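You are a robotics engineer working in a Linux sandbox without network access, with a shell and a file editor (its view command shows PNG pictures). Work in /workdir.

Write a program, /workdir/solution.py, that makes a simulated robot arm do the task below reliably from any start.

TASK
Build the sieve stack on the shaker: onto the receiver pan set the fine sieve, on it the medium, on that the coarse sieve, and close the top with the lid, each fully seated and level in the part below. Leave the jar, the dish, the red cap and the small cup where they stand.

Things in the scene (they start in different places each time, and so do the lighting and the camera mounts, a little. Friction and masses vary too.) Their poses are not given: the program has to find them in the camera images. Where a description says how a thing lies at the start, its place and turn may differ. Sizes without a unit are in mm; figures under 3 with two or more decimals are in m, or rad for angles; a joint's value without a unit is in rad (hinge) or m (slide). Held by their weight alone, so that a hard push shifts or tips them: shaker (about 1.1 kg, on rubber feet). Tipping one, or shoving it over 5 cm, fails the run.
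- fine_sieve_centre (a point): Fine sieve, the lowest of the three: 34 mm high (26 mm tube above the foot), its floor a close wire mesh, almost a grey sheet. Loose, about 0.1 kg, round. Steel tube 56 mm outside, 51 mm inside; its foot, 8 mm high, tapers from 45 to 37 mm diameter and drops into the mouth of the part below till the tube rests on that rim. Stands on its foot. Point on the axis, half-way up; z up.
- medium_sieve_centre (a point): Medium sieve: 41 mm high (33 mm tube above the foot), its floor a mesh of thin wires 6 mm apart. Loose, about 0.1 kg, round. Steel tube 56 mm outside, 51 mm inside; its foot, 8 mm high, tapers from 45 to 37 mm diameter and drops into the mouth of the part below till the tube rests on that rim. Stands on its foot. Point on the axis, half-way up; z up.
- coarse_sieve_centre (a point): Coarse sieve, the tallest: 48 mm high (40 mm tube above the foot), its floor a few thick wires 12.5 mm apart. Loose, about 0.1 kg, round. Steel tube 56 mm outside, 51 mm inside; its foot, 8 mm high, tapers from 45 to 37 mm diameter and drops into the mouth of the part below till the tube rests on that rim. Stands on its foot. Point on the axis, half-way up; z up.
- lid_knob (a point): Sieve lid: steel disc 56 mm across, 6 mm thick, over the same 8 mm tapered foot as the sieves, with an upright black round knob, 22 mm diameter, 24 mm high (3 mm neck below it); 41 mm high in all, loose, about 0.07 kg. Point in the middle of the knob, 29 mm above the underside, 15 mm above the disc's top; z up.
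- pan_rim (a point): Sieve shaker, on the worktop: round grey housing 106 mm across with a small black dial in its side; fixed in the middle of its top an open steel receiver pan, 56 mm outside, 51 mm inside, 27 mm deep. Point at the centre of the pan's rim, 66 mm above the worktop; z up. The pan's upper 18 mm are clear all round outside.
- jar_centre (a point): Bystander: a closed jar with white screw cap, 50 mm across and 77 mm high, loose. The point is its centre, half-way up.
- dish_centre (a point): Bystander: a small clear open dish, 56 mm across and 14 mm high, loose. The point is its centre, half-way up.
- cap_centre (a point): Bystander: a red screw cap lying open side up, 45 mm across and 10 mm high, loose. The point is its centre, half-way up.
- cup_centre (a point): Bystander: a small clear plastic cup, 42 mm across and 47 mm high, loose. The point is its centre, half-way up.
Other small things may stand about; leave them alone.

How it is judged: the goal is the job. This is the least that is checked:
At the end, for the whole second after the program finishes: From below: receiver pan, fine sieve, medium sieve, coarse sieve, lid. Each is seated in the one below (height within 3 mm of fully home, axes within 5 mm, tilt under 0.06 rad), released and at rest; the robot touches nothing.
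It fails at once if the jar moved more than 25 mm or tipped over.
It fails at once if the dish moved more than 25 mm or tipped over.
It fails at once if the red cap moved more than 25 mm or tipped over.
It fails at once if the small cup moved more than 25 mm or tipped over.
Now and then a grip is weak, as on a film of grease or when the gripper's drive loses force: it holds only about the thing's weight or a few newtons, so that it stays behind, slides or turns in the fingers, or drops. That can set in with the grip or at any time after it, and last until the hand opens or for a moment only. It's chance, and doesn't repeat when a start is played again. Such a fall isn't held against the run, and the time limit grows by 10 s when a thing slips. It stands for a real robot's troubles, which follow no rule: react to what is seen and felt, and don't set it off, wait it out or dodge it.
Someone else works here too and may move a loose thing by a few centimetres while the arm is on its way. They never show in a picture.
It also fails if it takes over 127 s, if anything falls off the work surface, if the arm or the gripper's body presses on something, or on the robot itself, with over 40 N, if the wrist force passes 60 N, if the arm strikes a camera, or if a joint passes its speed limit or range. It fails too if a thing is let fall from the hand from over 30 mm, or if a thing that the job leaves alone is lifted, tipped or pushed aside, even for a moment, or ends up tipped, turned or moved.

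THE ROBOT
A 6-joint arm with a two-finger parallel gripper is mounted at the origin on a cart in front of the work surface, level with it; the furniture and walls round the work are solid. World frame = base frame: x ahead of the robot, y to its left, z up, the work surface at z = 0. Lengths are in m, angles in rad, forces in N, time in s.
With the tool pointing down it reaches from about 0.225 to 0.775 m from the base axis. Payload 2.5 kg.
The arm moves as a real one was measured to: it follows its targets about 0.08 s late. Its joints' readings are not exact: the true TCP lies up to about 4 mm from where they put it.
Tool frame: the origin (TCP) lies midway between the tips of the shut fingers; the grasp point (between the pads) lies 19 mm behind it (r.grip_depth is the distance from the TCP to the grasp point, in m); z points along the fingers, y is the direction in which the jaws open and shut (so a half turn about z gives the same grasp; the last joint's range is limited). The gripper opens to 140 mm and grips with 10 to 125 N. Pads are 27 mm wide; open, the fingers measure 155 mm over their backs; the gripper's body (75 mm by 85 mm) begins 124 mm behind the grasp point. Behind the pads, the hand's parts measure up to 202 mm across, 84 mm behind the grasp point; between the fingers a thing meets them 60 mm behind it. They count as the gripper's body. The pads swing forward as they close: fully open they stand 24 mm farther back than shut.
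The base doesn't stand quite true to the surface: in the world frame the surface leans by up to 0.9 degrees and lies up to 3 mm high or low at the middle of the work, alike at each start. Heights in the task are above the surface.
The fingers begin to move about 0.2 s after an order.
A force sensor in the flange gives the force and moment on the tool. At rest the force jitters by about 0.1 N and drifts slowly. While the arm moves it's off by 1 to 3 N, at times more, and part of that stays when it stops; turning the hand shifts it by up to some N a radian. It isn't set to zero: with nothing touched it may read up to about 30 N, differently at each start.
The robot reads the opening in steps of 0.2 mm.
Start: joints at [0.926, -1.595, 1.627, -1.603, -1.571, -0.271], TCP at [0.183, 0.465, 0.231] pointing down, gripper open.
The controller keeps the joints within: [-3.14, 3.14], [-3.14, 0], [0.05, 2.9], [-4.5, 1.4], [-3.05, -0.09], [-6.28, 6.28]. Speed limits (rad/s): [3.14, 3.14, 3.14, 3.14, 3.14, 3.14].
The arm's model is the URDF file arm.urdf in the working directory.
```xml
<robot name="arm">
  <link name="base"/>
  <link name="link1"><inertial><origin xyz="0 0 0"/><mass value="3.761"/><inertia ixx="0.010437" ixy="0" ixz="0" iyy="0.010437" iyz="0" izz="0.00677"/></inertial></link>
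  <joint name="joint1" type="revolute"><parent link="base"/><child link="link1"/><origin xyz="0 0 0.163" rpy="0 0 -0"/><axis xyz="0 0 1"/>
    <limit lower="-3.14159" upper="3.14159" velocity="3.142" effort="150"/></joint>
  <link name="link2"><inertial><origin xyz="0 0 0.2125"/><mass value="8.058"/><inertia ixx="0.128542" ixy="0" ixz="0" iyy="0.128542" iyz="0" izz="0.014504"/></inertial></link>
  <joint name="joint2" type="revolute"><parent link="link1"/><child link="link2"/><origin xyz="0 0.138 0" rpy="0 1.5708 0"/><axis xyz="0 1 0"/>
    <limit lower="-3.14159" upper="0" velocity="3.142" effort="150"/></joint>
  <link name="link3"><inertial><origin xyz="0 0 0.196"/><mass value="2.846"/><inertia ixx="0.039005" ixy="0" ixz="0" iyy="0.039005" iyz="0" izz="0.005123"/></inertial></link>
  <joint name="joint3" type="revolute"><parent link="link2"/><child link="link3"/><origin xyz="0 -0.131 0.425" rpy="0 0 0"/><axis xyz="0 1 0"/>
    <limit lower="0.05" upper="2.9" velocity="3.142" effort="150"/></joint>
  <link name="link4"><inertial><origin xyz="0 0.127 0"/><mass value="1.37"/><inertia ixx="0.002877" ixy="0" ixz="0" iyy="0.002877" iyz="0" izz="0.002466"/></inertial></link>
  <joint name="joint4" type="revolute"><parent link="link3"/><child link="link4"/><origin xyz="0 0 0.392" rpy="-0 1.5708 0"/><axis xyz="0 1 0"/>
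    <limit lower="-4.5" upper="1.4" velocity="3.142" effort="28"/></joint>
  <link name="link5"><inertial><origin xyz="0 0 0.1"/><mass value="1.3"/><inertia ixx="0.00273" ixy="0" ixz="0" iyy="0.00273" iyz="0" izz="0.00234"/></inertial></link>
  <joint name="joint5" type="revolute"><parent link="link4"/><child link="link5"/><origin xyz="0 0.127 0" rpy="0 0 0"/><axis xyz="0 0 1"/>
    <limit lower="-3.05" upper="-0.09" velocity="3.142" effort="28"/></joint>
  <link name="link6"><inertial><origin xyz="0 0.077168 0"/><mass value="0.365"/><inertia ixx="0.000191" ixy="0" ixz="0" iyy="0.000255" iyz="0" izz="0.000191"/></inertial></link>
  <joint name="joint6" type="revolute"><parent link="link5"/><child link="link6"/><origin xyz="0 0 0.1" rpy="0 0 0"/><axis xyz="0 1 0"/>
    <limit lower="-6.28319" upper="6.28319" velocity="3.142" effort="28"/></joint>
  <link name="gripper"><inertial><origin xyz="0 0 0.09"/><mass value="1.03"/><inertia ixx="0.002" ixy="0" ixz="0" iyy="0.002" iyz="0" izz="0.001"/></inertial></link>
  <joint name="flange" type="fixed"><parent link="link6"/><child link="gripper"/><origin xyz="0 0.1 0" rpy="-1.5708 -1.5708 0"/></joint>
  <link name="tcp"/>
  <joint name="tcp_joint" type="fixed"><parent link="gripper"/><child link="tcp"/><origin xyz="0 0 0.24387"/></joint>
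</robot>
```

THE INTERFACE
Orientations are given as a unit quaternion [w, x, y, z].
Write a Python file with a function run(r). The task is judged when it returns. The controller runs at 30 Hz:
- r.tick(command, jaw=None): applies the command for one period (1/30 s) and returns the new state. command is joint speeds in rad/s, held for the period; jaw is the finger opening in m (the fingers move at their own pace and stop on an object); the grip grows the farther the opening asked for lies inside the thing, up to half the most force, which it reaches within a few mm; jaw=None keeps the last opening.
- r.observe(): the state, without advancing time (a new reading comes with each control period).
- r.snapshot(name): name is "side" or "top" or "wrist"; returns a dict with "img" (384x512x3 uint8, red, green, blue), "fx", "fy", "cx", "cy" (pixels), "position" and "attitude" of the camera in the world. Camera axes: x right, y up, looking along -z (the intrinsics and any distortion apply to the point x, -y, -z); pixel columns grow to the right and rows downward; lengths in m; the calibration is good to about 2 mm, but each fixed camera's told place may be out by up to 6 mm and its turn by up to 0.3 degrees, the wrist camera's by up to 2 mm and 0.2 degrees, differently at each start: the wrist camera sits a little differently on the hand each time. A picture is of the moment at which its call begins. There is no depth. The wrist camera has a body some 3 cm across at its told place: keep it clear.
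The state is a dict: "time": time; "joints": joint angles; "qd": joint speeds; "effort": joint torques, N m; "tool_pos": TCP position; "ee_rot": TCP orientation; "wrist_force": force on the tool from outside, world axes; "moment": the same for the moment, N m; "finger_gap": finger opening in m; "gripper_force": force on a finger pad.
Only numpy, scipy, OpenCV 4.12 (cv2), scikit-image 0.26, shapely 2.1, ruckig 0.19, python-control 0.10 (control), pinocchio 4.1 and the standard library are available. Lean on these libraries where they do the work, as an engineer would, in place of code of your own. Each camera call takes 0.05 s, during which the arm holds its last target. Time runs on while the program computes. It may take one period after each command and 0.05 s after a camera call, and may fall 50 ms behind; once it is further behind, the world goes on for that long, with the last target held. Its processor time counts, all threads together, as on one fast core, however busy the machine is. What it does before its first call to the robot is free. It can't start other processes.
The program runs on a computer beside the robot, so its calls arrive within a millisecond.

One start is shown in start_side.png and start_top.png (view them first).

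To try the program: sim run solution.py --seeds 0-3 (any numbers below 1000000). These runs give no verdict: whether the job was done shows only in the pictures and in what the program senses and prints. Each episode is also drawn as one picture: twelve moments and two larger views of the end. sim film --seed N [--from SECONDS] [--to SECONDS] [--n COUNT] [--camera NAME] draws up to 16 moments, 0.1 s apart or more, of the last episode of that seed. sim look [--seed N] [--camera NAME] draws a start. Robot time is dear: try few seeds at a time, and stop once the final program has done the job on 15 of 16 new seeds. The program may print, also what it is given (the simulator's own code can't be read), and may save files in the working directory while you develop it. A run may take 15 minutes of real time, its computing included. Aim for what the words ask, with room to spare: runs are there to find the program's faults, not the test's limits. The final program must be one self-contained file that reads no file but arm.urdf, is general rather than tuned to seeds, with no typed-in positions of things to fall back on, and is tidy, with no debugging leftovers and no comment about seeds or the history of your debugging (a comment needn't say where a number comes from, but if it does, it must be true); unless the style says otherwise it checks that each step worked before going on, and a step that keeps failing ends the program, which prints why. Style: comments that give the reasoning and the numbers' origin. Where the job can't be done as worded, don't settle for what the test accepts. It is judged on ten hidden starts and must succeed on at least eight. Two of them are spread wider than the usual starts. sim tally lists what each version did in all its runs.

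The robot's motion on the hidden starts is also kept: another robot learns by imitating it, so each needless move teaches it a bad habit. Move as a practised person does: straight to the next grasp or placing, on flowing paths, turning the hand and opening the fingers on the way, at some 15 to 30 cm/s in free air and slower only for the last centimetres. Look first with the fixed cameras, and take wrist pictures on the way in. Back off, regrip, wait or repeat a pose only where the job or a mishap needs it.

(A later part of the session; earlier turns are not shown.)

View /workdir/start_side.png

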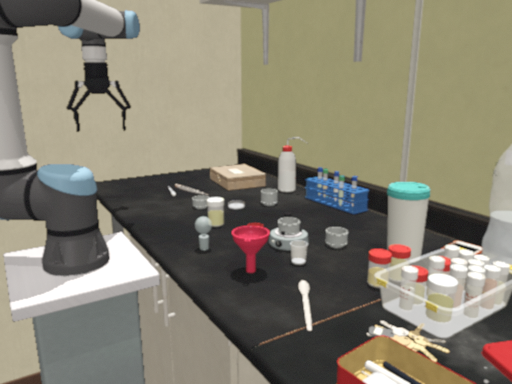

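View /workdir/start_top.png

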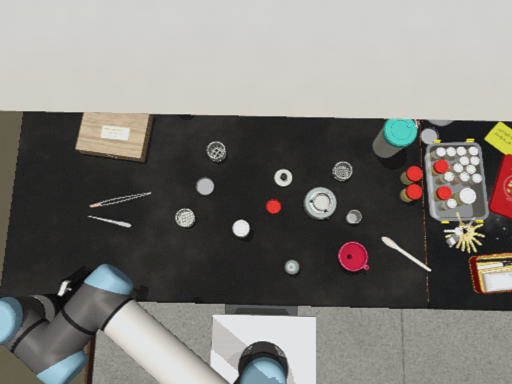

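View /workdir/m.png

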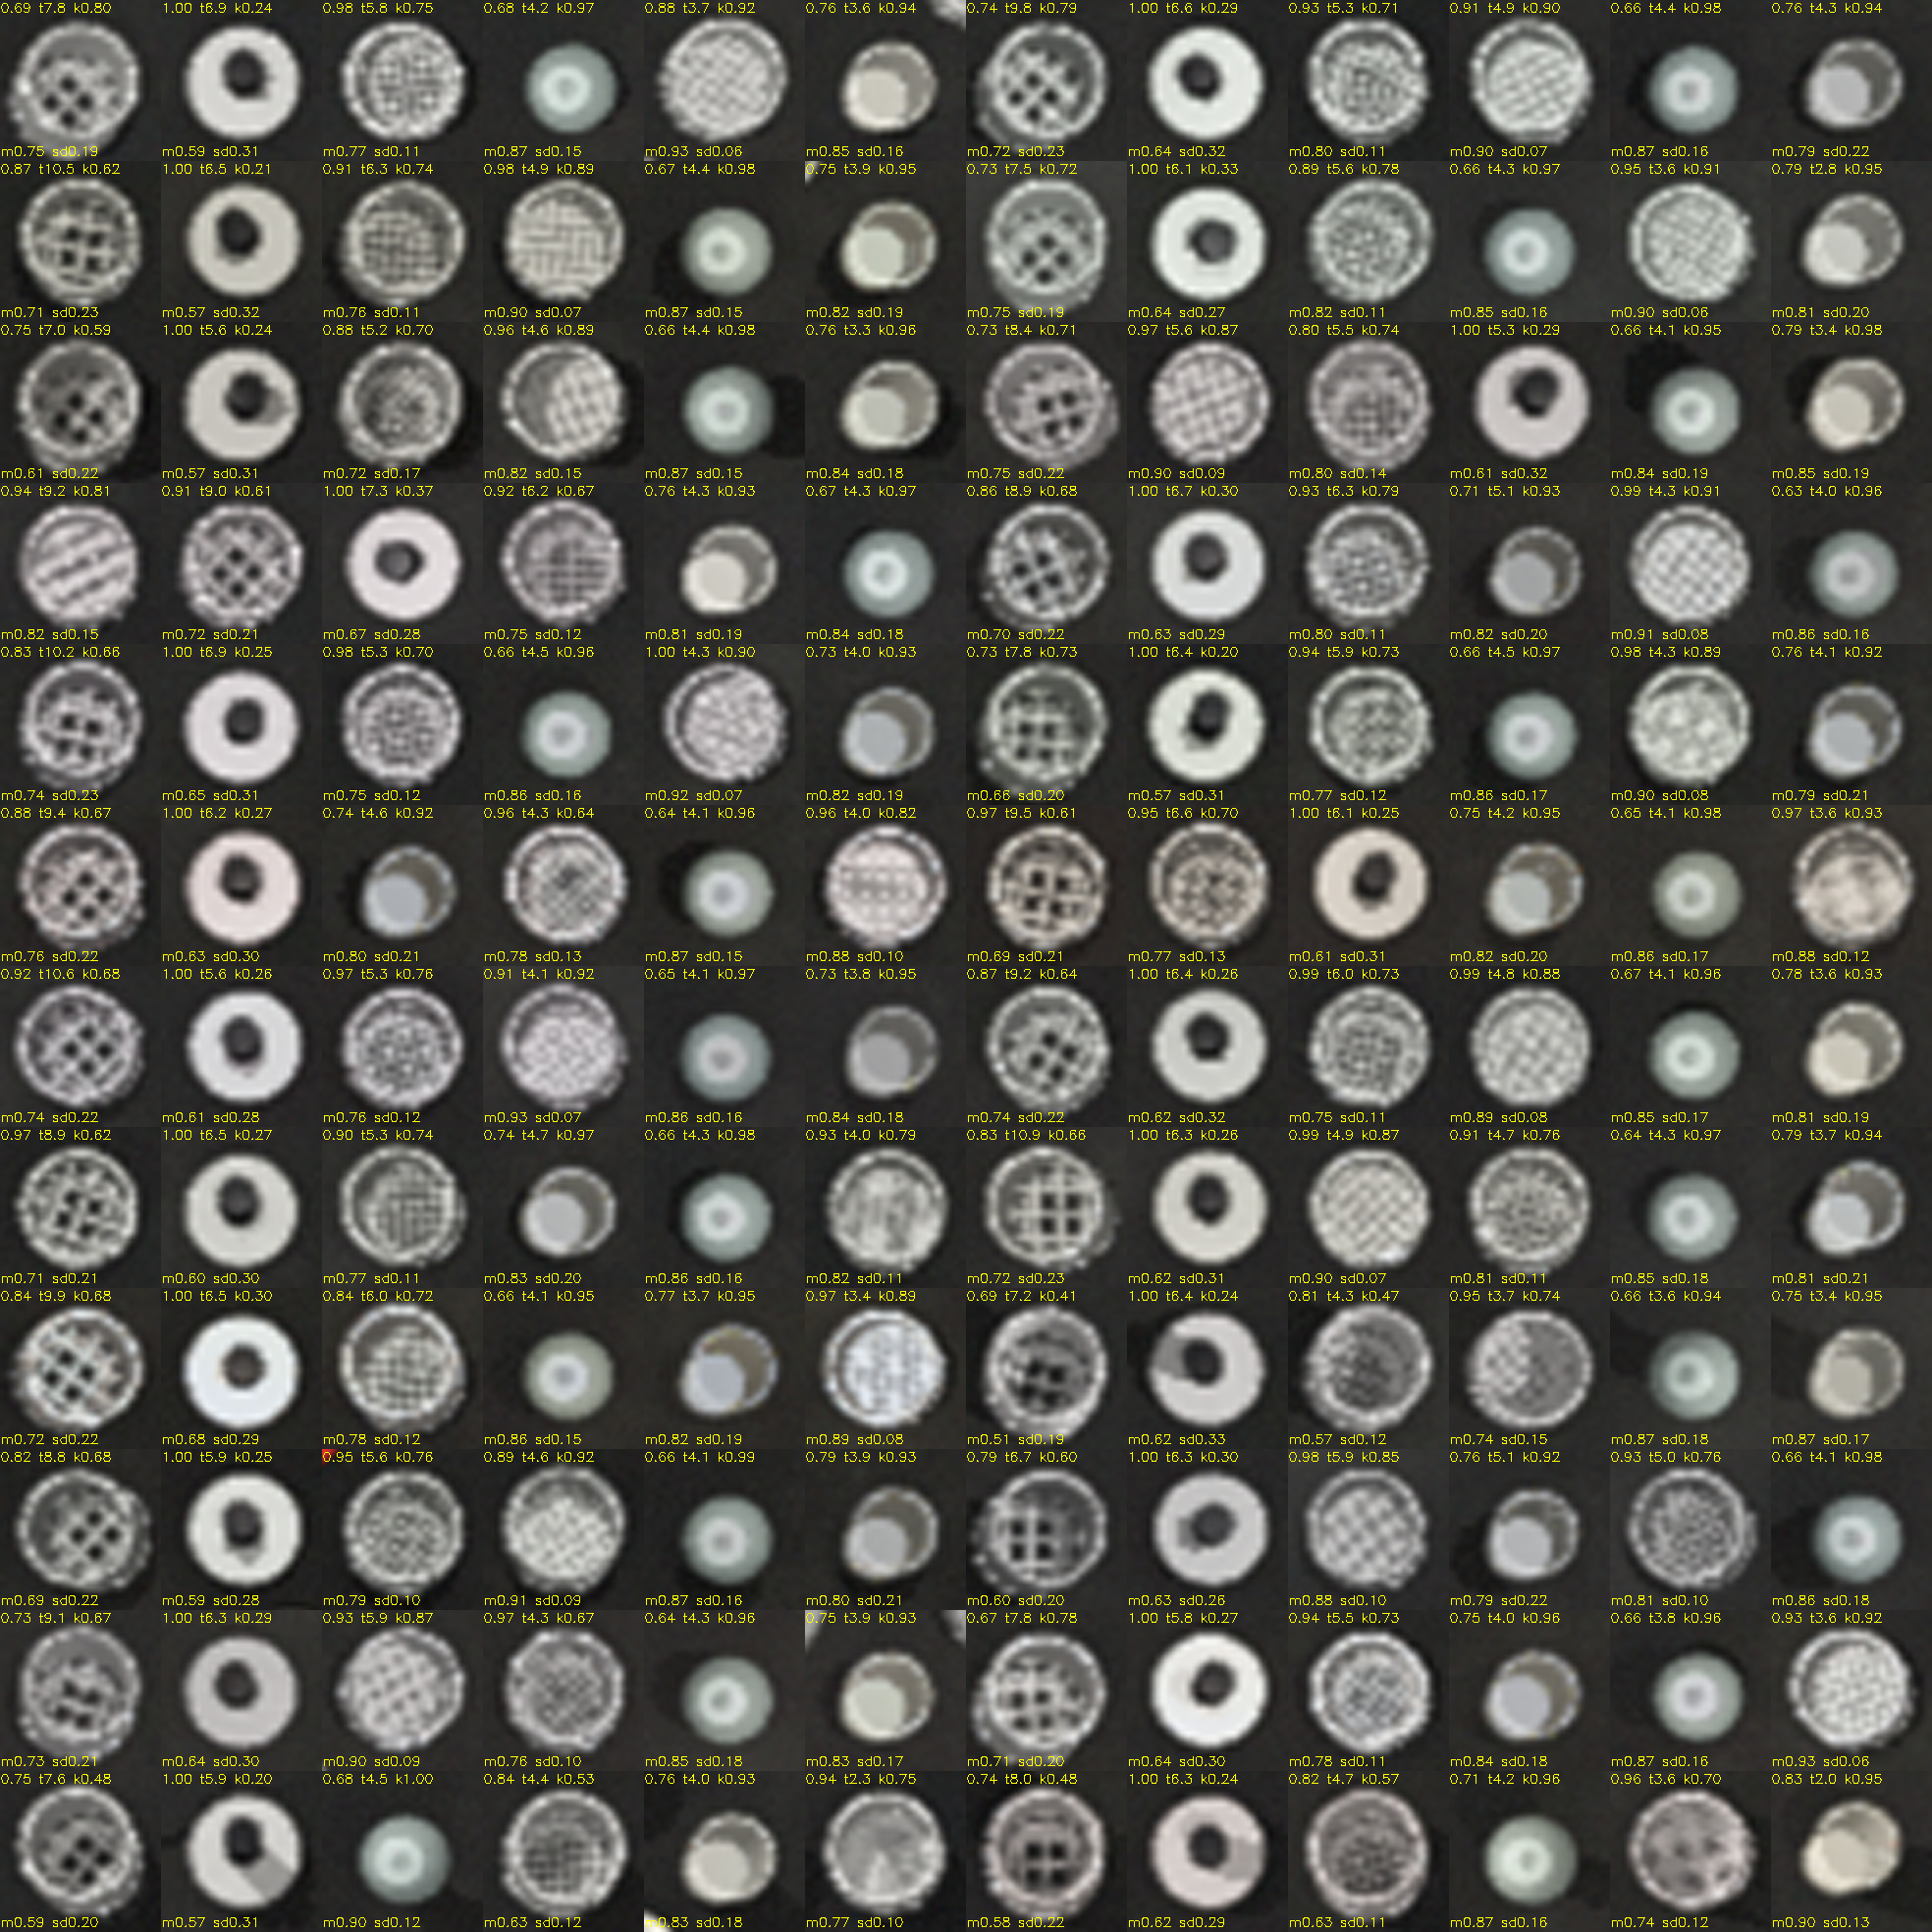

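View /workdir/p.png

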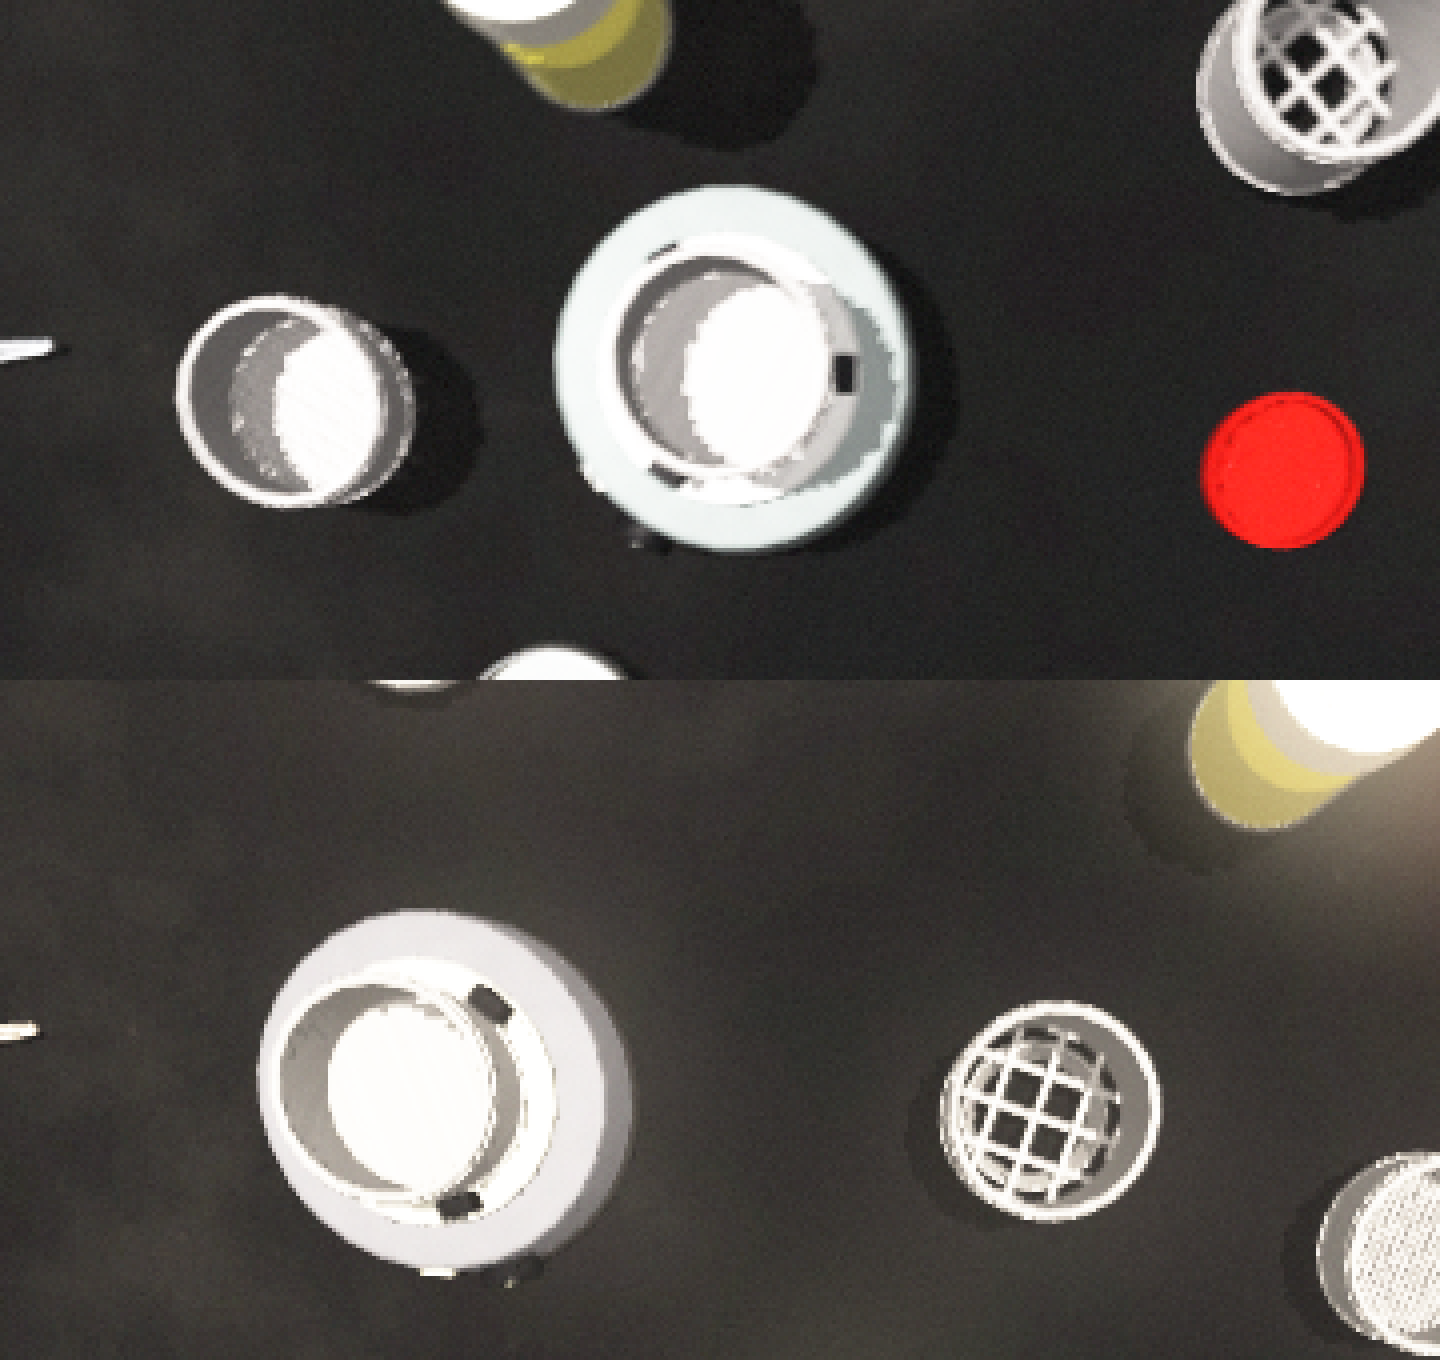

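```bash
cd /workdir; mkdir -p src; cat > src/a_head.py <<'E'
"""Build the sieve stack on the shaker: pan, fine, medium, coarse, lid.

The fixed cameras give a map of the bench, good to about a centimetre. The
wrist camera, fitting circles of known size, refines each place on the way in.
The carried part and the rim it goes onto are measured by that same camera with
the hand turned the same way, so its mounting error cancels. The last
millimetres of a placing are felt with the force sensor.

Lengths are in m. Sizes of things are from the task's description unless a
comment says otherwise.
"""
from collections import deque, namedtuple
from dataclasses import dataclass
from itertools import permutations

import cv2
import numpy as np
import pinocchio as pin
import ruckig
from scipy import ndimage
from scipy.optimize import least_squares
from scipy.spatial.transform import Rotation

cv2.setNumThreads(1)  # every thread's time counts against the control period

UP = np.array([0.0, 0.0, 1.0])
TUBE_R, BORE_R, FOOT = 0.028, 0.0255, 0.008
KNOB_R, LID_DISC = 0.011, 0.014
HOUSING_R, PAN_RIM = 0.053, 0.066
HOUSING_TOP = 0.030  # measured in wrist pictures

# A round edge: radius, height above the thing's face (its rim, or the lid's
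# disc), and +1 if the picture gets brighter outwards across it, else -1.
Edge = namedtuple("Edge", "radius rise sign")
RIM_EDGES = (Edge(BORE_R, 0.0, 1), Edge(TUBE_R, 0.0, -1))
LID_EDGES = (Edge(TUBE_R, 0.0, -1),)
HOUSING_EDGES = (Edge(HOUSING_R, 0.0, -1),)


class Failure(Exception):
    """A step that can't be made to work; the text says why."""


E
cat > src/b_vision.py <<'E'
# ------------------------------------------------------------------ pictures

def unit_circle(n):
    a = np.linspace(0, 2 * np.pi, n, endpoint=False)
    return np.c_[np.cos(a), np.sin(a), np.zeros(n)]


def radii(half, cell):
    """Distance from the centre of each cell of a square grid."""
    return np.hypot(*np.mgrid[-half:half + 1, -half:half + 1]) * cell


class View:
    """One picture with its pinhole geometry."""

    def __init__(self, shot):
        self.rgb = shot["img"]
        self.grey = cv2.cvtColor(self.rgb, cv2.COLOR_RGB2GRAY).astype(np.float32)
        self.eye = np.asarray(shot["position"], float)
        axes = Rotation.from_quat(shot["attitude"], scalar_first=True).as_matrix()
        k = np.array([[shot["fx"], 0, shot["cx"]], [0, shot["fy"], shot["cy"]], [0, 0, 1]])
        self.matrix = k @ (axes * [1, -1, -1]).T

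    def project(self, points):
        h = (points - self.eye) @ self.matrix.T
        return h[..., :2] / h[..., 2:]

    def sample(self, image, points):
        """The image at a 2-D array of world points; NaN outside the frame."""
        uv = self.project(points).astype(np.float32)
        return cv2.remap(image, uv, None, cv2.INTER_LINEAR, borderValue=np.nan)

    def plan(self, image, centre, half, cell):
        """The image laid onto the level plane through centre (rows x, columns y)."""
        corner = centre - [half * cell, half * cell, 0] - self.eye
        h = self.matrix @ np.c_[[0, cell, 0], [cell, 0, 0], corner]
        return cv2.warpPerspective(image, h, (2 * half + 1,) * 2,
                                   flags=cv2.WARP_INVERSE_MAP | cv2.INTER_LINEAR)

    def at_height(self, points, z):
        """The points slid along their lines of sight to height z."""
        rays = points - self.eye
        return self.eye + rays * (z - self.eye[2]) / rays[..., 2:]

    def hide(self, points):
        """Leave the outline of these points out of all later measurements."""
        mask = np.zeros(self.grey.shape, np.uint8)
        cv2.fillConvexPoly(mask, cv2.convexHull(self.project(points).round().astype(np.int32)), 1)
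        self.grey[mask > 0] = np.nan


def peaks(score, floor, apart):
    """Cells of the local maxima above floor, best first."""
    score = score.astype(np.float32)
    found = []
    while score.max() > floor:
        cell = np.unravel_index(score.argmax(), score.shape)
        found.append(np.array(cell))
        cv2.circle(score, (int(cell[1]), int(cell[0])), apart, floor - 1, -1)
    return found


# ------------------------------------------------- wrist camera: round edges

# centre and axis of the fitted circles; support is the share of their length
# along which an edge was really seen.
Fit = namedtuple("Fit", "centre axis support")


def propose(view, edges, guess, reach):
    """Places at the guess's height, within reach of it, where the edges match."""
    cell = 0.001
    size = round(max(e.radius for e in edges) / cell) + 4
    half = round(reach / cell) + size
    flat = cv2.GaussianBlur(view.plan(view.grey, guess, half, cell), (0, 0), 0.7)
    grad = np.nan_to_num(np.gradient(flat))
    grad /= np.hypot(*grad) + 10  # count an edge's length, not its contrast
    r = radii(size, cell)
    outward = np.mgrid[-size:size + 1, -size:size + 1] * cell / np.maximum(r, cell)
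    ring = sum(e.sign * np.exp(-0.5 * ((r - e.radius) / 0.0007) ** 2) for e in edges)
    ring /= np.abs(ring).sum()
    score = sum(cv2.filter2D(g, -1, ring * o) for g, o in zip(grad, outward))
    score[radii(half, cell) > reach] = 0
    return [guess + np.r_[(p - half) * cell, 0] for p in peaks(score, 0.5 * score.max() + 0.02, 8)[:3]]


def fit_edges(view, edges, guess, height_doubt, axis=UP, may_tilt=False):
    """Fit the edges' circles in space, starting within about 2 mm of the guess.

    The known radii give the distance from the camera; height_doubt is the
    standard deviation with which the guess's height is believed beforehand.
    """
    spokes = 72
    bloom = 0.0001  # overexposed steel looks this much wider (from wrist pictures)
    radius, rise, sign = (np.repeat(v, spokes) for v in zip(*edges))
    radius = radius - sign * bloom
    slope = axis[:2] / axis[2]

    def unpack(x):
        normal = np.r_[slope + x[3:] / 30 if may_tilt else slope, 1]
        return guess + x[:3] / 1000, normal / np.linalg.norm(normal)

    def misfit(x, rays, radius, rise):
        centre, normal = unpack(x)
        to_centre = centre + rise[:, None] * normal - view.eye
        hits = rays * ((to_centre @ normal) / (rays @ normal))[:, None]
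        return 1000 * (np.linalg.norm(hits - to_centre, axis=1) - radius)

    def with_prior(x, *seen):
        # Edge errors run together along an arc, so the prior counts in full.
        return np.r_[misfit(x, *seen), 0.3 * x[2] / (1000 * height_doubt), 0.02 * x[3:]]

    x = np.zeros(5 if may_tilt else 3)
    for band in (0.0025, 0.0013):
        centre, normal = unpack(x)
        out = np.tile(unit_circle(spokes), (len(edges), 1))
        out[:, 2] = -out[:, :2] @ normal[:2] / normal[2]
        out /= np.linalg.norm(out, axis=1, keepdims=True)
        steps = np.arange(-band - 0.001, band + 0.001, 0.0002)
        hubs = centre + rise[:, None] * normal
        profile = view.sample(view.grey, hubs[:, None] + out[:, None] * (radius[:, None] + steps)[..., None])
        change = sign[:, None] * ndimage.gaussian_filter1d(profile, 2.0, order=1, mode="nearest")[:, 4:-4]
        visible = np.isfinite(change).all(axis=1)
        change = np.nan_to_num(change)
        best = change.argmax(axis=1)
        seen = visible & (change.max(axis=1) > 2.0) & (best > 0) & (best < change.shape[1] - 1)
        if seen.sum() < 12:
            return Fit(guess, axis, 0.0)
        rows, best = np.flatnonzero(seen), best[seen]
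        a, b, c = (change[rows, best + k] for k in (-1, 0, 1))
        offset = steps[4 + best] + 0.0002 * (a - c) / (2 * (a - 2 * b + c) - 1e-9)
        rays = hubs[seen] + out[seen] * (radius[seen] + offset)[:, None] - view.eye
        args = rays, radius[seen], rise[seen]
        x = least_squares(with_prior, x, args=args, loss="cauchy", f_scale=0.3,
                          xtol=1e-3, ftol=1e-3, max_nfev=12).x
    return Fit(*unpack(x), np.sum(np.abs(misfit(x, *args)) < 0.5) / len(radius))


def mesh_pitch(view, floor):
    """Wire spacing of the sieve floor centred at this point; 0 for a close mesh.

    A square mesh gives two spectral peaks at right angles. The logarithm makes
    their strength the same in light and in shadow.
    """
    half, cell = 36, 0.0005
    r = radii(half, cell)
    window = np.cos(0.5 * np.pi * np.minimum(r / (half * cell), 1))
    patch = np.log(np.nan_to_num(view.plan(view.grey, floor, half, cell)) + 20)
    patch = (patch - np.average(patch, weights=window)) * window / window.sum()
    spectrum = np.abs(np.fft.fft2(patch, (256, 256)))
    strength = {}
    for pitch in (0.006, 0.0125):
        ring = unit_circle(120)[:60, :2].T * 256 * cell / pitch
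        around = ndimage.map_coordinates(spectrum, ring, order=1, mode="grid-wrap")
        strength[pitch] = np.minimum(around[:30], around[30:]).max()
    return strength


E
cat src/a_head.py src/b_vision.py > vis.py
cat > a4.py <<'E'
from vis import *
import pickle,glob,time
np.set_printoptions(precision=1,suppress=True,linewidth=160)
for f in sorted(glob.glob('data/f_*')):
    d=pickle.load(open(f,'rb'));print(f);L=[]
    for i,(s,w) in enumerate(d['w'][:5]):
        v=View(w)
        for name,E,z in (('rim',RIM_EDGES,.041),('pan',RIM_EDGES,.066),('hous',HOUSING_EDGES,.03),('lid',LID_EDGES,.014)):
          seen=[]
          for x in np.arange(.35,.7,.1):
            for y in np.arange(-.25,.4,.1):
                for g in propose(v,E,np.array([x,y,z]),.075):
                    t=time.process_time();F=fit_edges(v,E,g,.01);t=time.process_time()-t
                    if F.support>.45 and abs(F.centre[2]-z)<.014 and all(np.linalg.norm(F.centre-c)>.01 for c in seen):
                        seen.append(F.centre);T=fit_edges(v,E,F.centre,.01,may_tilt=True)
                        m=mesh_pitch(v,np.r_[F.centre[:2],.009]) if name=='rim' else {}
                        L.append((name,round(F.centre[1]*20),round(F.centre[0]*20),i,f"{F.centre*1000} sup {F.support:.2f} {t*1000:.0f}ms tilt {np.degrees(T.axis[:2])} {np.array(list(m.values()))*100}"))
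    for l in sorted(L):print(l[0],l[3],l[4])
E
python a4.py
```

```text
data/f_1799217398521.pkl
Traceback (most recent call last):
  File "/workdir/a4.py", line 12, in <module>
    for g in propose(v,E,np.array([x,y,z]),.075):
             ~~~~~~~^^^^^^^^^^^^^^^^^^^^^^^^^^^^
  File "/workdir/vis.py", line 127, in propose
    return [guess + np.r_[(p - half) * cell, 0] for p in peaks(score, 0.5 * score.max() + 0.02, 8)[:3]]
                                                         ~~~~~^^^^^^^^^^^^^^^^^^^^^^^^^^^^^^^^^^^^
  File "/workdir/vis.py", line 102, in peaks
    cv2.circle(score, (int(cell[1]), int(cell[0])), apart, floor - 1, -1)
    ~~~~~~~~~~^^^^^^^^^^^^^^^^^^^^^^^^^^^^^^^^^^^^^^^^^^^^^^^^^^^^^^^^^^^
cv2.error: OpenCV(4.12.0) :-1: error: (-5:Bad argument) in function 'circle'
> Overload resolution failed:
>  - Scalar value for argument 'color' is not numeric
>  - Scalar value for argument 'color' is not numeric
```

```bash
cd /workdir; sed -i 's/apart, floor - 1, -1)/apart, float(floor), -1)/; s/while score.max() > floor:/while score.max() > floor + 1e-6:/' src/b_vision.py; cat src/a_head.py src/b_vision.py > vis.py; python a4.py
```

```text
data/f_1799217398521.pkl
lid 3 [ 636.7 -190.5   27. ] sup 0.49 7ms tilt [-1.3  3.3] []
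lid 3 [508.5 -75.3  15.8] sup 0.50 6ms tilt [-3.4 17.3] []
lid 1 [507.1 -69.5  17.5] sup 0.50 8ms tilt [2.4 3.1] []
lid 2 [508.1 -73.8  15.6] sup 0.53 7ms tilt [ 2.7 -3.9] []
lid 0 [465.  166.1  13.1] sup 0.72 7ms tilt [3.2 2.7] []
lid 1 [465.1 165.4  11.9] sup 0.97 7ms tilt [3.4 1.2] []
lid 2 [465.  164.4  10.1] sup 0.99 7ms tilt [2.7 2. ] []
lid 3 [465.5 163.6  11.8] sup 0.71 5ms tilt [ 4.2 -2. ] []
lid 0 [608.9 149.4  17.2] sup 0.53 7ms tilt [-0.6  1.5] []
lid 4 [611.8 140.6  13.8] sup 0.47 8ms tilt [ 1.1 -4.1] []
lid 0 [539.7 201.8  20.7] sup 0.49 8ms tilt [-23.4  -3.4] []
lid 3 [542.  195.7  14.3] sup 0.53 5ms tilt [0.3 6.3] []
lid 0 [363.1 310.1   5.3] sup 0.79 7ms tilt [1.1 3. ] []
lid 1 [363.2 309.9   5.9] sup 0.74 9ms tilt [ 4.7 -1.1] []
lid 2 [362.7 310.7   6.2] sup 0.74 8ms tilt [0.8 0.6] []
lid 3 [361.2 312.8   4.3] sup 0.75 8ms tilt [0.3 0.8] []
pan 2 [508.3 -71.8  53.3] sup 0.56 7ms tilt [0.2 2.5] []
rim 4 [ 639.1 -167.5   35.5] sup 0.47 6ms tilt [-0.4 -0.4] [0. 0.]
rim 2 [507.7 -79.   43.9] sup 0.71 8ms tilt [-0.3 -0.1] [ 4.  15.6]
rim 3 [507.5 -78.7  43.9] sup 0.73 7ms tilt [-0.  -0.7] [10.4 23.1]
rim 4 [508.1 -77.8  47. ] sup 0.69 9ms tilt [-1.6  2.3] [12.5 25. ]
rim 0 [608.4 150.2  38.5] sup 0.61 6ms tilt [-0.5  1.6] [0.3 0.2]
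rim 1 [609.4 148.4  36.4] sup 0.60 6ms tilt [-1.1  0.9] [0.2 0.3]
rim 2 [611.5 145.1  32.8] sup 0.70 7ms tilt [-2.4 -2.7] [0.2 0.2]
rim 3 [612.6 145.1  30.2] sup 0.76 9ms tilt [0.8 0.4] [0.4 0.5]
rim 0 [540.5 201.2  41.9] sup 0.60 8ms tilt [-0.4  2.7] [16.9  0.6]
rim 1 [540.9 200.1  40.7] sup 0.62 6ms tilt [0.2 1.3] [16.7  0.7]
rim 2 [542.  197.8  39.2] sup 0.66 8ms tilt [ 1.2 -0.5] [18.9  1.2]
rim 3 [542.1 199.6  34.5] sup 0.67 9ms tilt [0.6 1.1] [19.2  1.8]
data/f_1799217399194.pkl
lid 2 [ 531.2 -160.6   20.9] sup 0.58 6ms tilt [0.8 0.7] []
lid 3 [ 531.9 -163.8   19.5] sup 0.56 8ms tilt [-0.3  2.2] []
lid 1 [517.7 -30.7  21.2] sup 0.54 10ms tilt [ 0.6 -1.1] []
lid 4 [541.2  71.9  19.1] sup 0.56 9ms tilt [ 1.4 -1.7] []
lid 0 [538.6  83.8  18. ] sup 0.56 8ms tilt [-0.6  1.5] []
lid 1 [538.9  83.1  18.6] sup 0.54 9ms tilt [0.  2.5] []
lid 1 [427.1 135.6  11. ] sup 0.62 8ms tilt [6.6 6.9] []
lid 2 [427.1 134.7  10. ] sup 0.88 9ms tilt [7.1 2. ] []
lid 3 [427.5 134.5   9.5] sup 0.46 7ms tilt [14.2 -7.9] []
lid 4 [427.5 134.   11.4] sup 0.67 10ms tilt [ 1.4 -1.9] []
lid 0 [524.4 244.4   1.6] sup 0.57 11ms tilt [ 3.9 10.2] []
lid 0 [657.8 272.9   3.1] sup 0.47 9ms tilt [ 0.8 -4.8] []
lid 3 [658.2 277.1   2.1] sup 0.79 10ms tilt [0.3 1.1] []
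pan 2 [520.6 247.   62.7] sup 0.51 11ms tilt [-1.  -4.7] []
pan 3 [521.2 244.3  65.8] sup 0.59 7ms tilt [ 0.5 -3.4] []
rim 3 [ 531.4 -172.1   36.6] sup 0.85 8ms tilt [ 0.1 -0.2] [11.2  1.7]
rim 4 [ 531.9 -169.1   42.4] sup 0.67 6ms tilt [ 2.9 -1.9] [15.2  0.3]
rim 1 [518.9 -43.2  28.2] sup 0.66 12ms tilt [0.  0.4] [0.3 0.2]
rim 2 [518.9 -42.2  28.2] sup 0.66 12ms tilt [ 0.4 -0.2] [0.2 0.2]
rim 3 [519.  -40.8  30.3] sup 0.67 10ms tilt [-1.1 -2.2] [0.4 0.2]
rim 4 [519.5 -41.8  34.9] sup 0.65 9ms tilt [-0.6 -2. ] [0.2 0.3]
rim 0 [540.9  76.9  41.6] sup 0.71 8ms tilt [0.3 0.6] [ 5.  12.7]
rim 1 [540.9  76.8  41.2] sup 0.76 8ms tilt [ 0.1 -0.1] [ 6.4 16.7]
rim 2 [540.8  78.4  43.9] sup 0.73 9ms tilt [-0.9 -1.2] [10.8 17.8]
rim 3 [541.   78.2  44.7] sup 0.84 8ms tilt [3.  0.9] [11.8 19.6]
rim 4 [540.8  82.7  39.2] sup 0.73 5ms tilt [-0.1  1. ] [ 3.9 13. ]
data/f_1799217402461.pkl
lid 2 [ 655.5 -136.9    8.2] sup 0.49 8ms tilt [2.9 2.2] []
lid 3 [ 655.5 -135.6    8.4] sup 0.79 6ms tilt [0.4 1.4] []
lid 4 [ 655.4 -133.5   10.7] sup 0.99 6ms tilt [-2.   1.8] []
lid 2 [ 526.4 -122.7    2.5] sup 0.50 7ms tilt [ 1.1 -4.1] []
lid 3 [ 527.  -113.9   19.7] sup 0.56 6ms tilt [ 0.9 -0.6] []
lid 3 [643.5  23.5  15.7] sup 0.50 5ms tilt [-11.4  -2.5] []
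lid 4 [643.9  18.9  17. ] sup 0.57 5ms tilt [-0.2  1.3] []
lid 0 [640.1  31.8  21.1] sup 0.50 7ms tilt [ 1.8 -0.5] []
lid 1 [640.3  29.7  20.2] sup 0.57 8ms tilt [0.8 3.1] []
lid 2 [640.8  26.3  24. ] sup 0.50 6ms tilt [ 3.6 -0.4] []
lid 2 [545.  169.9   5.9] sup 0.51 7ms tilt [-8.3  1.8] []
lid 0 [427.9 211.9   9.2] sup 0.93 7ms tilt [2. 3.] []
lid 1 [428.1 211.1  10.2] sup 0.99 7ms tilt [-0.   2.7] []
lid 2 [428.9 210.2  10.4] sup 0.68 5ms tilt [ 5.6 -4.2] []
lid 3 [432.  204.5  21.1] sup 0.54 8ms tilt [ 4.3 -7.9] []
lid 3 [649.  252.   25.2] sup 0.79 8ms tilt [0.5 2.6] []
lid 3 [516.1 296.   20.6] sup 0.75 6ms tilt [0.2 2.6] []
lid 3 [517.5 284.9  14. ] sup 0.54 6ms tilt [ 1.7 -2.5] []
pan 0 [542.5 170.6  65.7] sup 0.52 8ms tilt [-2.5  3.8] []
pan 1 [542.8 169.4  65. ] sup 0.45 8ms tilt [-4.1  5. ] []
pan 3 [543.8 170.5  56.2] sup 0.52 6ms tilt [0.9 1. ] []
rim 2 [ 526.1 -122.1   36.2] sup 0.65 10ms tilt [0.3 0.2] [7.9 1.5]
rim 3 [ 526.2 -119.1   38.1] sup 0.76 5ms tilt [ 0.3 -0.1] [15.4  1.7]
rim 4 [ 527.7 -119.3   43.3] sup 0.53 6ms tilt [  5.9 -11.2] [16.7  1.2]
rim 3 [646.   23.1  43.5] sup 0.65 5ms tilt [1.5 0.7] [12.9 26.4]
rim 4 [648.1  26.1  39.2] sup 0.73 6ms tilt [-0.2  0.5] [ 7.  14.6]
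rim 0 [516.2 290.7  30. ] sup 0.62 10ms tilt [-2.4 -9.9] [0.2 0.5]
rim 1 [516.1 288.9  33.2] sup 0.53 10ms tilt [  2.4 -13.1] [0.2 0.2]
```

```bash
cd /workdir; cat > a5.py <<'E'
from vis import *
import pickle,glob,matplotlib.pyplot as plt
fs=sorted(glob.glob('data/f_*'))
C=[(1,3,[541,78.2,44.7],.04),(1,4,[519.5,-41.8,33],.04),(1,1,[518.9,-43.2,30],.04),(1,4,[531.9,-169.1,39],.04),(1,2,[520.6,247,63],.065),(2,0,[542.5,170.6,63],.065),(2,4,[655.4,-133.5,10.7],.04)]
fig,a=plt.subplots(len(C),2,figsize=(18,20),width_ratios=[1,4])
for k,(f,i,c,R) in enumerate(C):
    d=pickle.load(open(fs[f],'rb'));v=View(d['w'][i][1]);c=np.array(c)/1000
    r=np.arange(.018,R,.0001)
    a[k,0].imshow(v.plan(v.grey,c,100,R/100),cmap='gray')
    a[k,1].imshow(v.sample(v.grey,c+unit_circle(360)[None]*r[:,None,None]),cmap='gray',extent=(0,360,R*1000,18),aspect='auto');a[k,1].axhline(25.5,c='r',lw=.5);a[k,1].axhline(28,c='r',lw=.5)
plt.tight_layout();plt.savefig('p.png')
E
python a5.py
```

View /workdir/p.png

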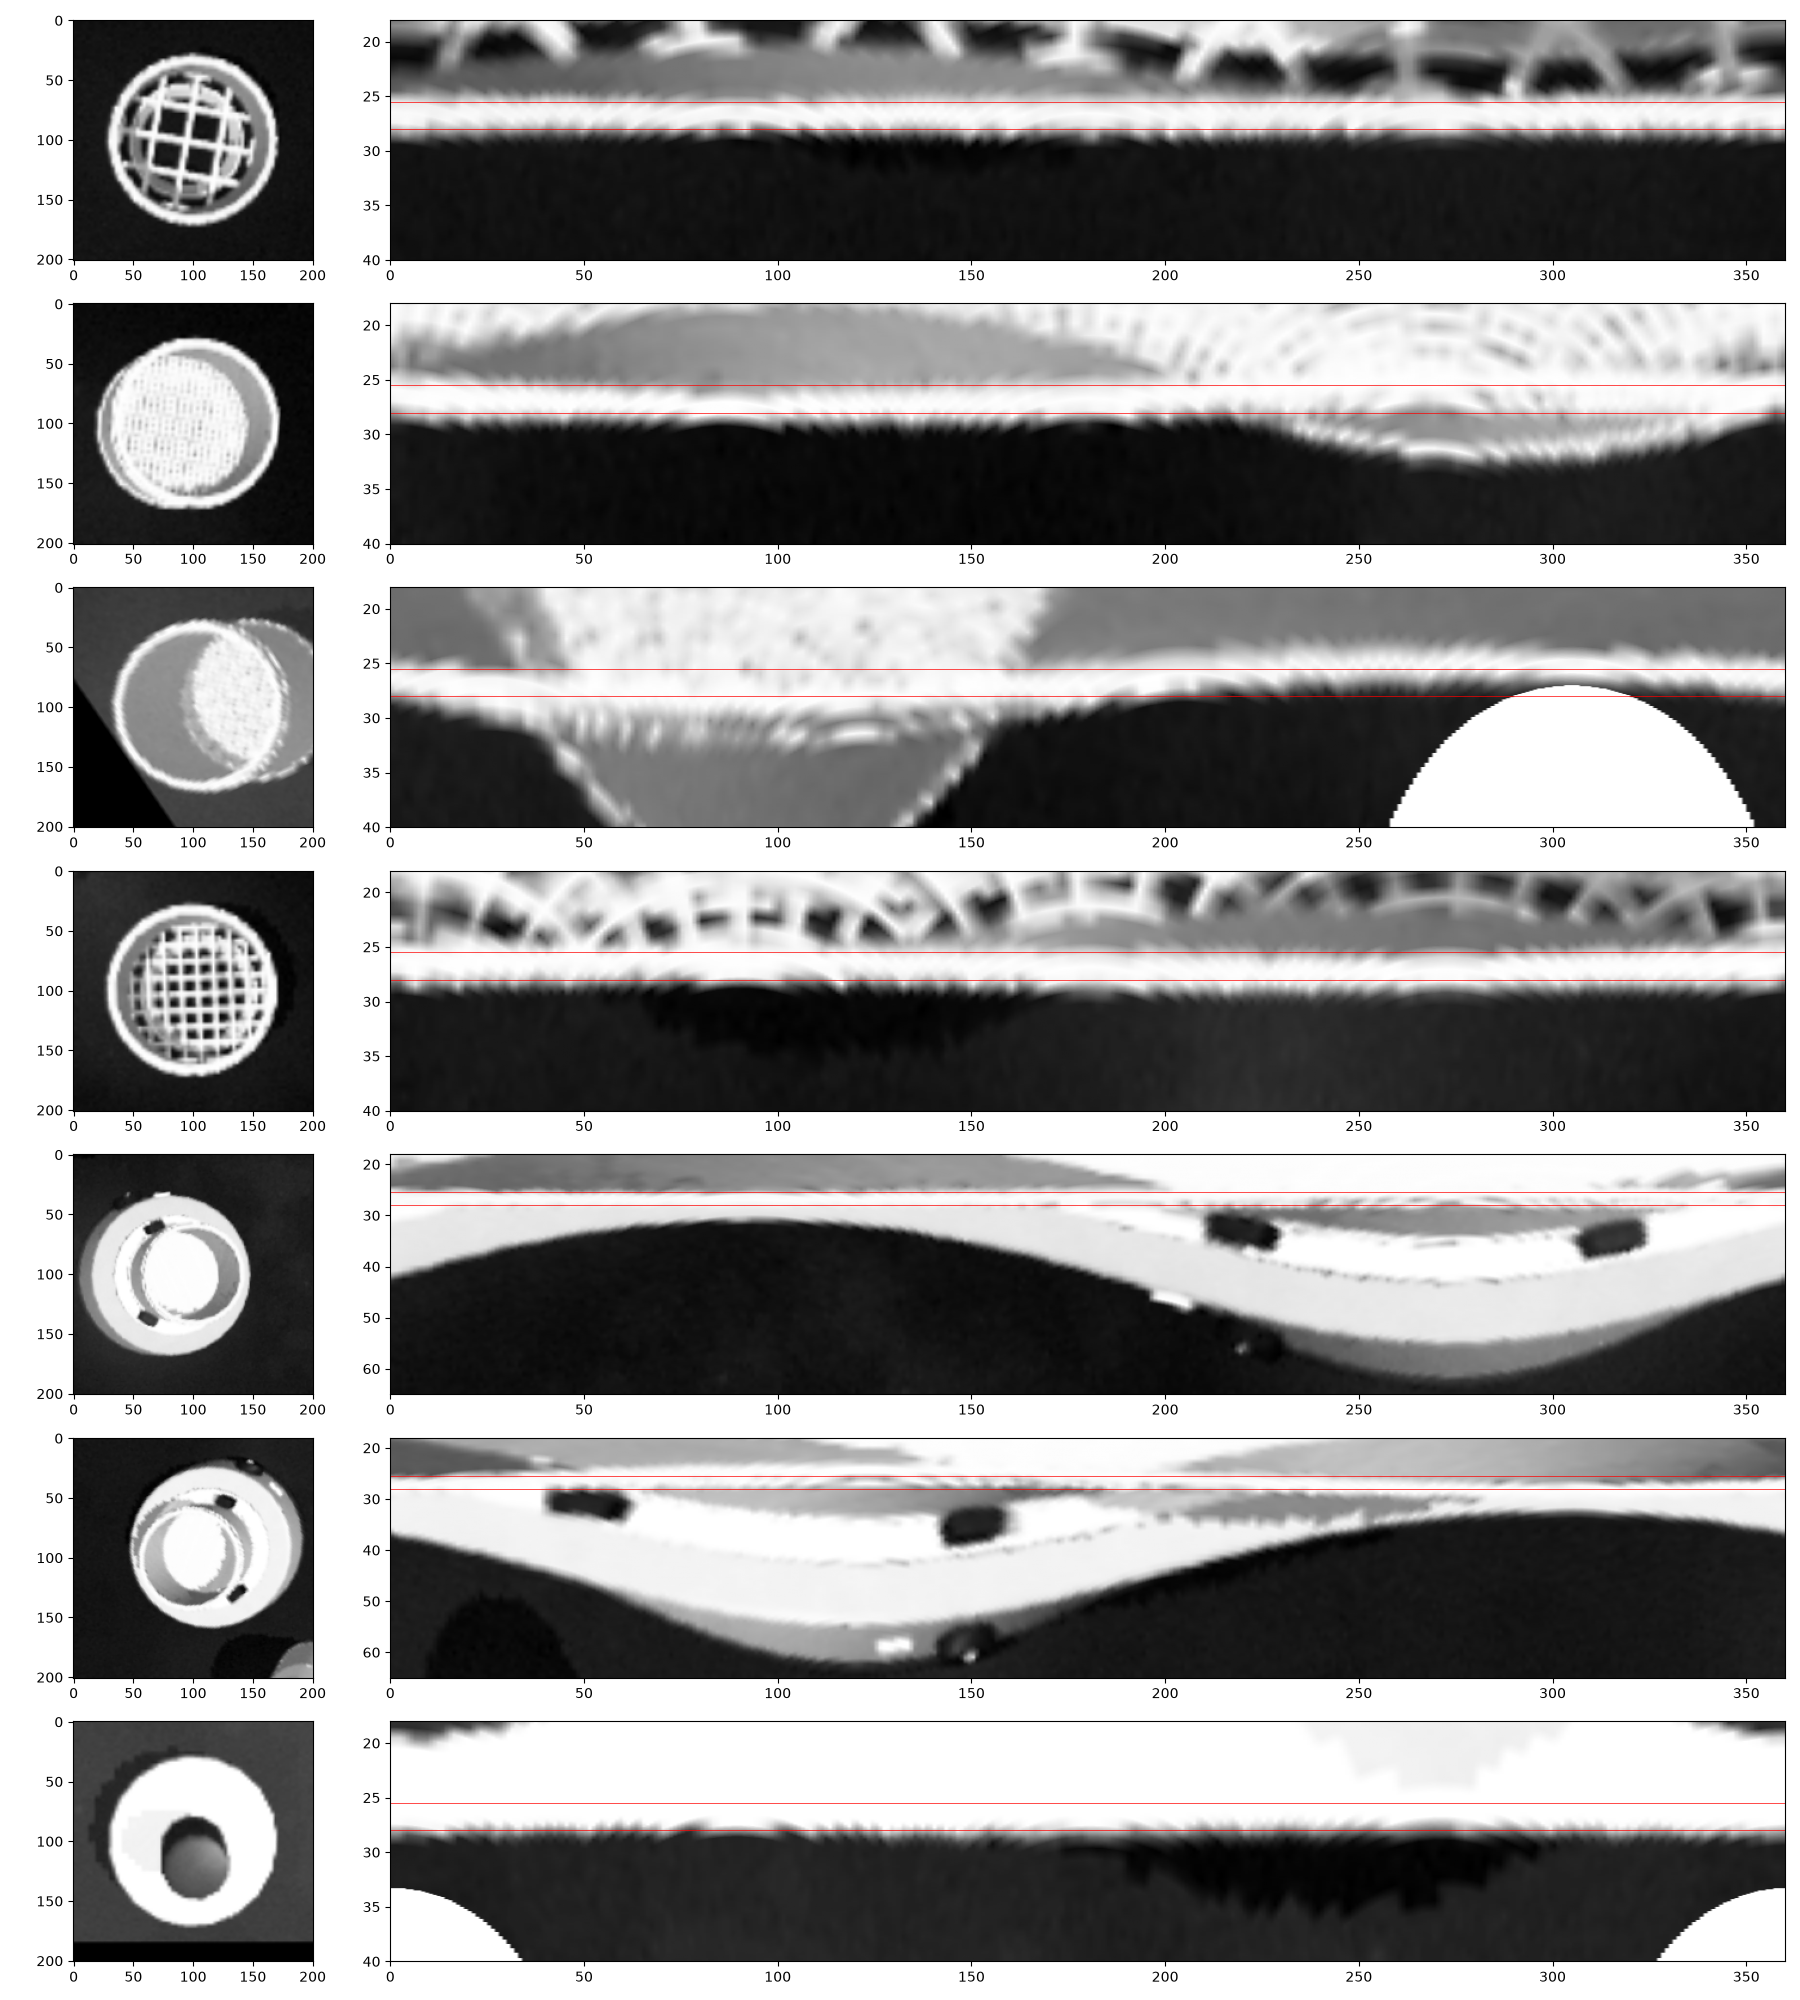

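```bash
cd /workdir; cat > a6.py <<'E'
from vis import *
import pickle,glob
np.set_printoptions(precision=2,suppress=True,linewidth=160)
fs=sorted(glob.glob('data/f_*'))
def pts(v,c,r,sign,band):
    u=unit_circle(120);st=np.arange(-band,band,.0001)
    p=v.sample(v.grey,c+u[:,None]*(r+st)[None,:,None]);g=sign*ndimage.gaussian_filter1d(p,4,order=1,mode='nearest')
    ok=np.isfinite(g).all(1);g=np.nan_to_num(g);b=g.argmax(1);ok&=(g.max(1)>1.5)&(b>5)&(b<len(st)-5)
    return v.project(c+u[ok]*(r+st[b[ok]])[:,None])
RI=[(.025,1),(.0287,-1)];H=[(.048,-1)];L=[(.028,-1)]
O=[(0,[508,-78,46],RI),(0,[612,145,33],RI),(0,[542,199,38],RI),(1,[531,-171,39],RI),(1,[519,-42,31],RI),(1,[541,78,44],RI),(2,[526,-120,38],RI),(2,[647,25,43],RI),(2,[516,289,31],RI),
(1,[521,246,30],H),(2,[543,170,30],H),(0,[362,311,8],L),(2,[655,-134,10],L)]
for f,c,E in O:
    d=pickle.load(open(fs[f],'rb'));c=np.array(c)/1000;D=[]
    for s,w in d['w'][:5]:
        v=View(w);ed=[Edge(r,0,sg) for r,sg in E]
        F=max([fit_edges(v,ed,g,.01) for g in propose(v,ed,c,.012)]+[Fit(0,0,0)],key=lambda F:F.support)
        if F.support>.35: D.append((v,w,[pts(v,F.centre,r,sg,.0018) for r,sg in E],F))
    def res(x,k1):
        out=[]
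        for v,w,P,F in D:
            for j,uv in enumerate(P):
                cc=np.array([w['cx'],w['cy']]);n=(uv-cc)/w['fx'];uv=cc+w['fx']*n*(1-k1*(n**2).sum(1,keepdims=True))
                ray=np.c_[uv,np.ones(len(uv))]@np.linalg.inv(v.matrix).T
                p=v.at_height(v.eye+ray,x[2]/1000)*1000;out.append(np.linalg.norm(p[:,:2]-x[:2],axis=1)-x[3+j])
        return np.concatenate(out)
    print(f,len(D),np.array([F.centre[2]*1000 for *_,F in D]),np.array([F.support for *_,F in D]))
    for k1 in (-.06,-.03,0,.03):
        S=least_squares(res,np.r_[c*1000,[r*1000 for r,_ in E]],args=(k1,),loss='soft_l1',f_scale=.3);print('   ',k1,S.x,round(S.cost,1))
E
python a6.py
```

```text
0 3 [45.64 48.91 43.49] [0.59 0.56 0.56]
    -0.06 [508.79 -77.99  50.28  25.25  28.68] 101.7
    -0.03 [508.38 -77.74  48.17  25.27  28.66] 61.1
    0 [507.88 -77.46  45.54  25.26  28.56] 41.3
    0.03 [507.39 -77.14  42.82  25.16  28.56] 62.8
0 4 [30.69 29.67 29.17 32.6 ] [0.58 0.63 0.58 0.56]
    -0.06 [614.24 145.59  34.24  25.62  29.26] 131.8
    -0.03 [613.58 145.56  31.21  25.54  29.02] 70.8
    0 [612.88 145.51  27.71  25.48  28.78] 38.8
    0.03 [612.24 145.52  24.    25.37  28.63] 72.6
0 4 [35.32 35.63 34.92 38.49] [0.75 0.74 0.65 0.56]
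    -0.06 [542.8  199.29  38.19  25.36  28.95] 62.1
    -0.03 [542.46 199.16  36.47  25.3   28.81] 47.4
    0 [542.1  199.01  34.7   25.24  28.68] 41.0
    0.03 [541.73 198.87  32.99  25.14  28.57] 43.8
1 2 [37.94 38.66] [0.51 0.77]
    -0.06 [ 533.18 -168.28   51.68   24.99   28.17] 86.8
    -0.03 [ 532.39 -168.85   45.95   25.     28.26] 40.5
    0 [ 531.67 -169.43   39.72   25.07   28.46] 24.2
    0.03 [ 530.93 -170.08   33.03   25.19   28.8 ] 51.8
1 4 [27.35 29.71 31.3  30.53] [0.53 0.46 0.54 0.69]
    -0.06 [520.15 -40.9   37.43  24.93  28.41] 273.1
    -0.03 [519.66 -40.71  34.95  24.92  28.38] 131.1
    0 [519.01 -40.53  31.28  25.09  28.3 ] 50.7
    0.03 [518.48 -40.3   27.75  25.22  28.53] 146.6
1 5 [42.5  41.7  43.03 43.81 44.03] [0.6  0.63 0.65 0.76 0.63]
    -0.06 [541.66  79.26  51.57  25.2   28.79] 237.2
    -0.03 [541.15  78.86  47.76  25.12  28.62] 134.8
    0 [540.72  78.5   43.66  25.15  28.57] 73.4
    0.03 [540.19  78.14  39.35  25.06  28.6 ] 115.4
2 3 [39.7  38.01 38.18] [0.65 0.68 0.88]
    -0.06 [ 527.89 -118.93   47.11   24.85   28.51] 199.9
    -0.03 [ 527.25 -118.82   43.16   24.98   28.67] 122.5
    0 [ 526.54 -118.63   39.05   25.13   28.74] 68.5
    0.03 [ 525.75 -118.44   34.48   24.88   28.61] 84.1
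2 3 [43.15 47.05 44.21] [0.6  0.53 0.65]
    -0.06 [647.14  23.05  54.56  25.35  29.44] 147.1
    -0.03 [646.41  22.83  50.    25.14  29.11] 94.8
    0 [645.71  22.62  45.12  24.92  28.73] 62.1
    0.03 [644.84  22.34  40.3   24.53  28.44] 69.0
2 4 [26.6  27.6  23.69 26.39] [0.67 0.78 0.63 0.42]
    -0.06 [517.48 290.51  34.93  24.71  28.42] 213.3
    -0.03 [517.28 290.43  31.08  24.86  28.5 ] 135.8
    0 [516.97 290.3   27.12  25.    28.49] 80.2
    0.03 [516.68 290.26  22.64  25.    28.58] 91.3
1 4 [28.91 28.98 27.75 27.38] [0.96 0.97 0.89 0.75]
    -0.06 [520.94 248.34  30.99  48.48] 51.7
    -0.03 [520.67 248.18  29.06  48.39] 27.9
    0 [520.36 247.98  26.83  48.29] 14.3
    0.03 [520.   247.75  24.66  48.18] 27.0
2 4 [30.01 30.59 30.32 27.16] [0.94 0.94 0.93 0.94]
    -0.06 [544.89 167.44  30.62  48.94] 39.2
    -0.03 [544.45 167.37  28.6   48.77] 30.7
    0 [543.96 167.38  26.69  48.53] 31.4
    0.03 [543.47 167.39  24.94  48.28] 40.8
0 4 [5.24 5.92 6.47 4.22] [0.81 0.71 0.74 0.75]
    -0.06 [366.94 308.53  19.82  27.62] 66.6
    -0.03 [365.45 309.08  14.36  27.75] 37.2
    0 [363.8  309.67   8.48  27.86] 22.1
    0.03 [362.34 310.2    2.82  27.98] 34.6
2 3 [ 8.29  8.4  10.71] [0.44 0.79 0.99]
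    -0.06 [ 655.82 -133.14   25.46   28.03] 98.5
    -0.03 [ 655.09 -133.41   19.01   27.91] 38.8
    0 [ 654.49 -133.48   12.4    27.84] 15.2
    0.03 [ 653.76 -133.52    5.27   27.83] 66.1
```

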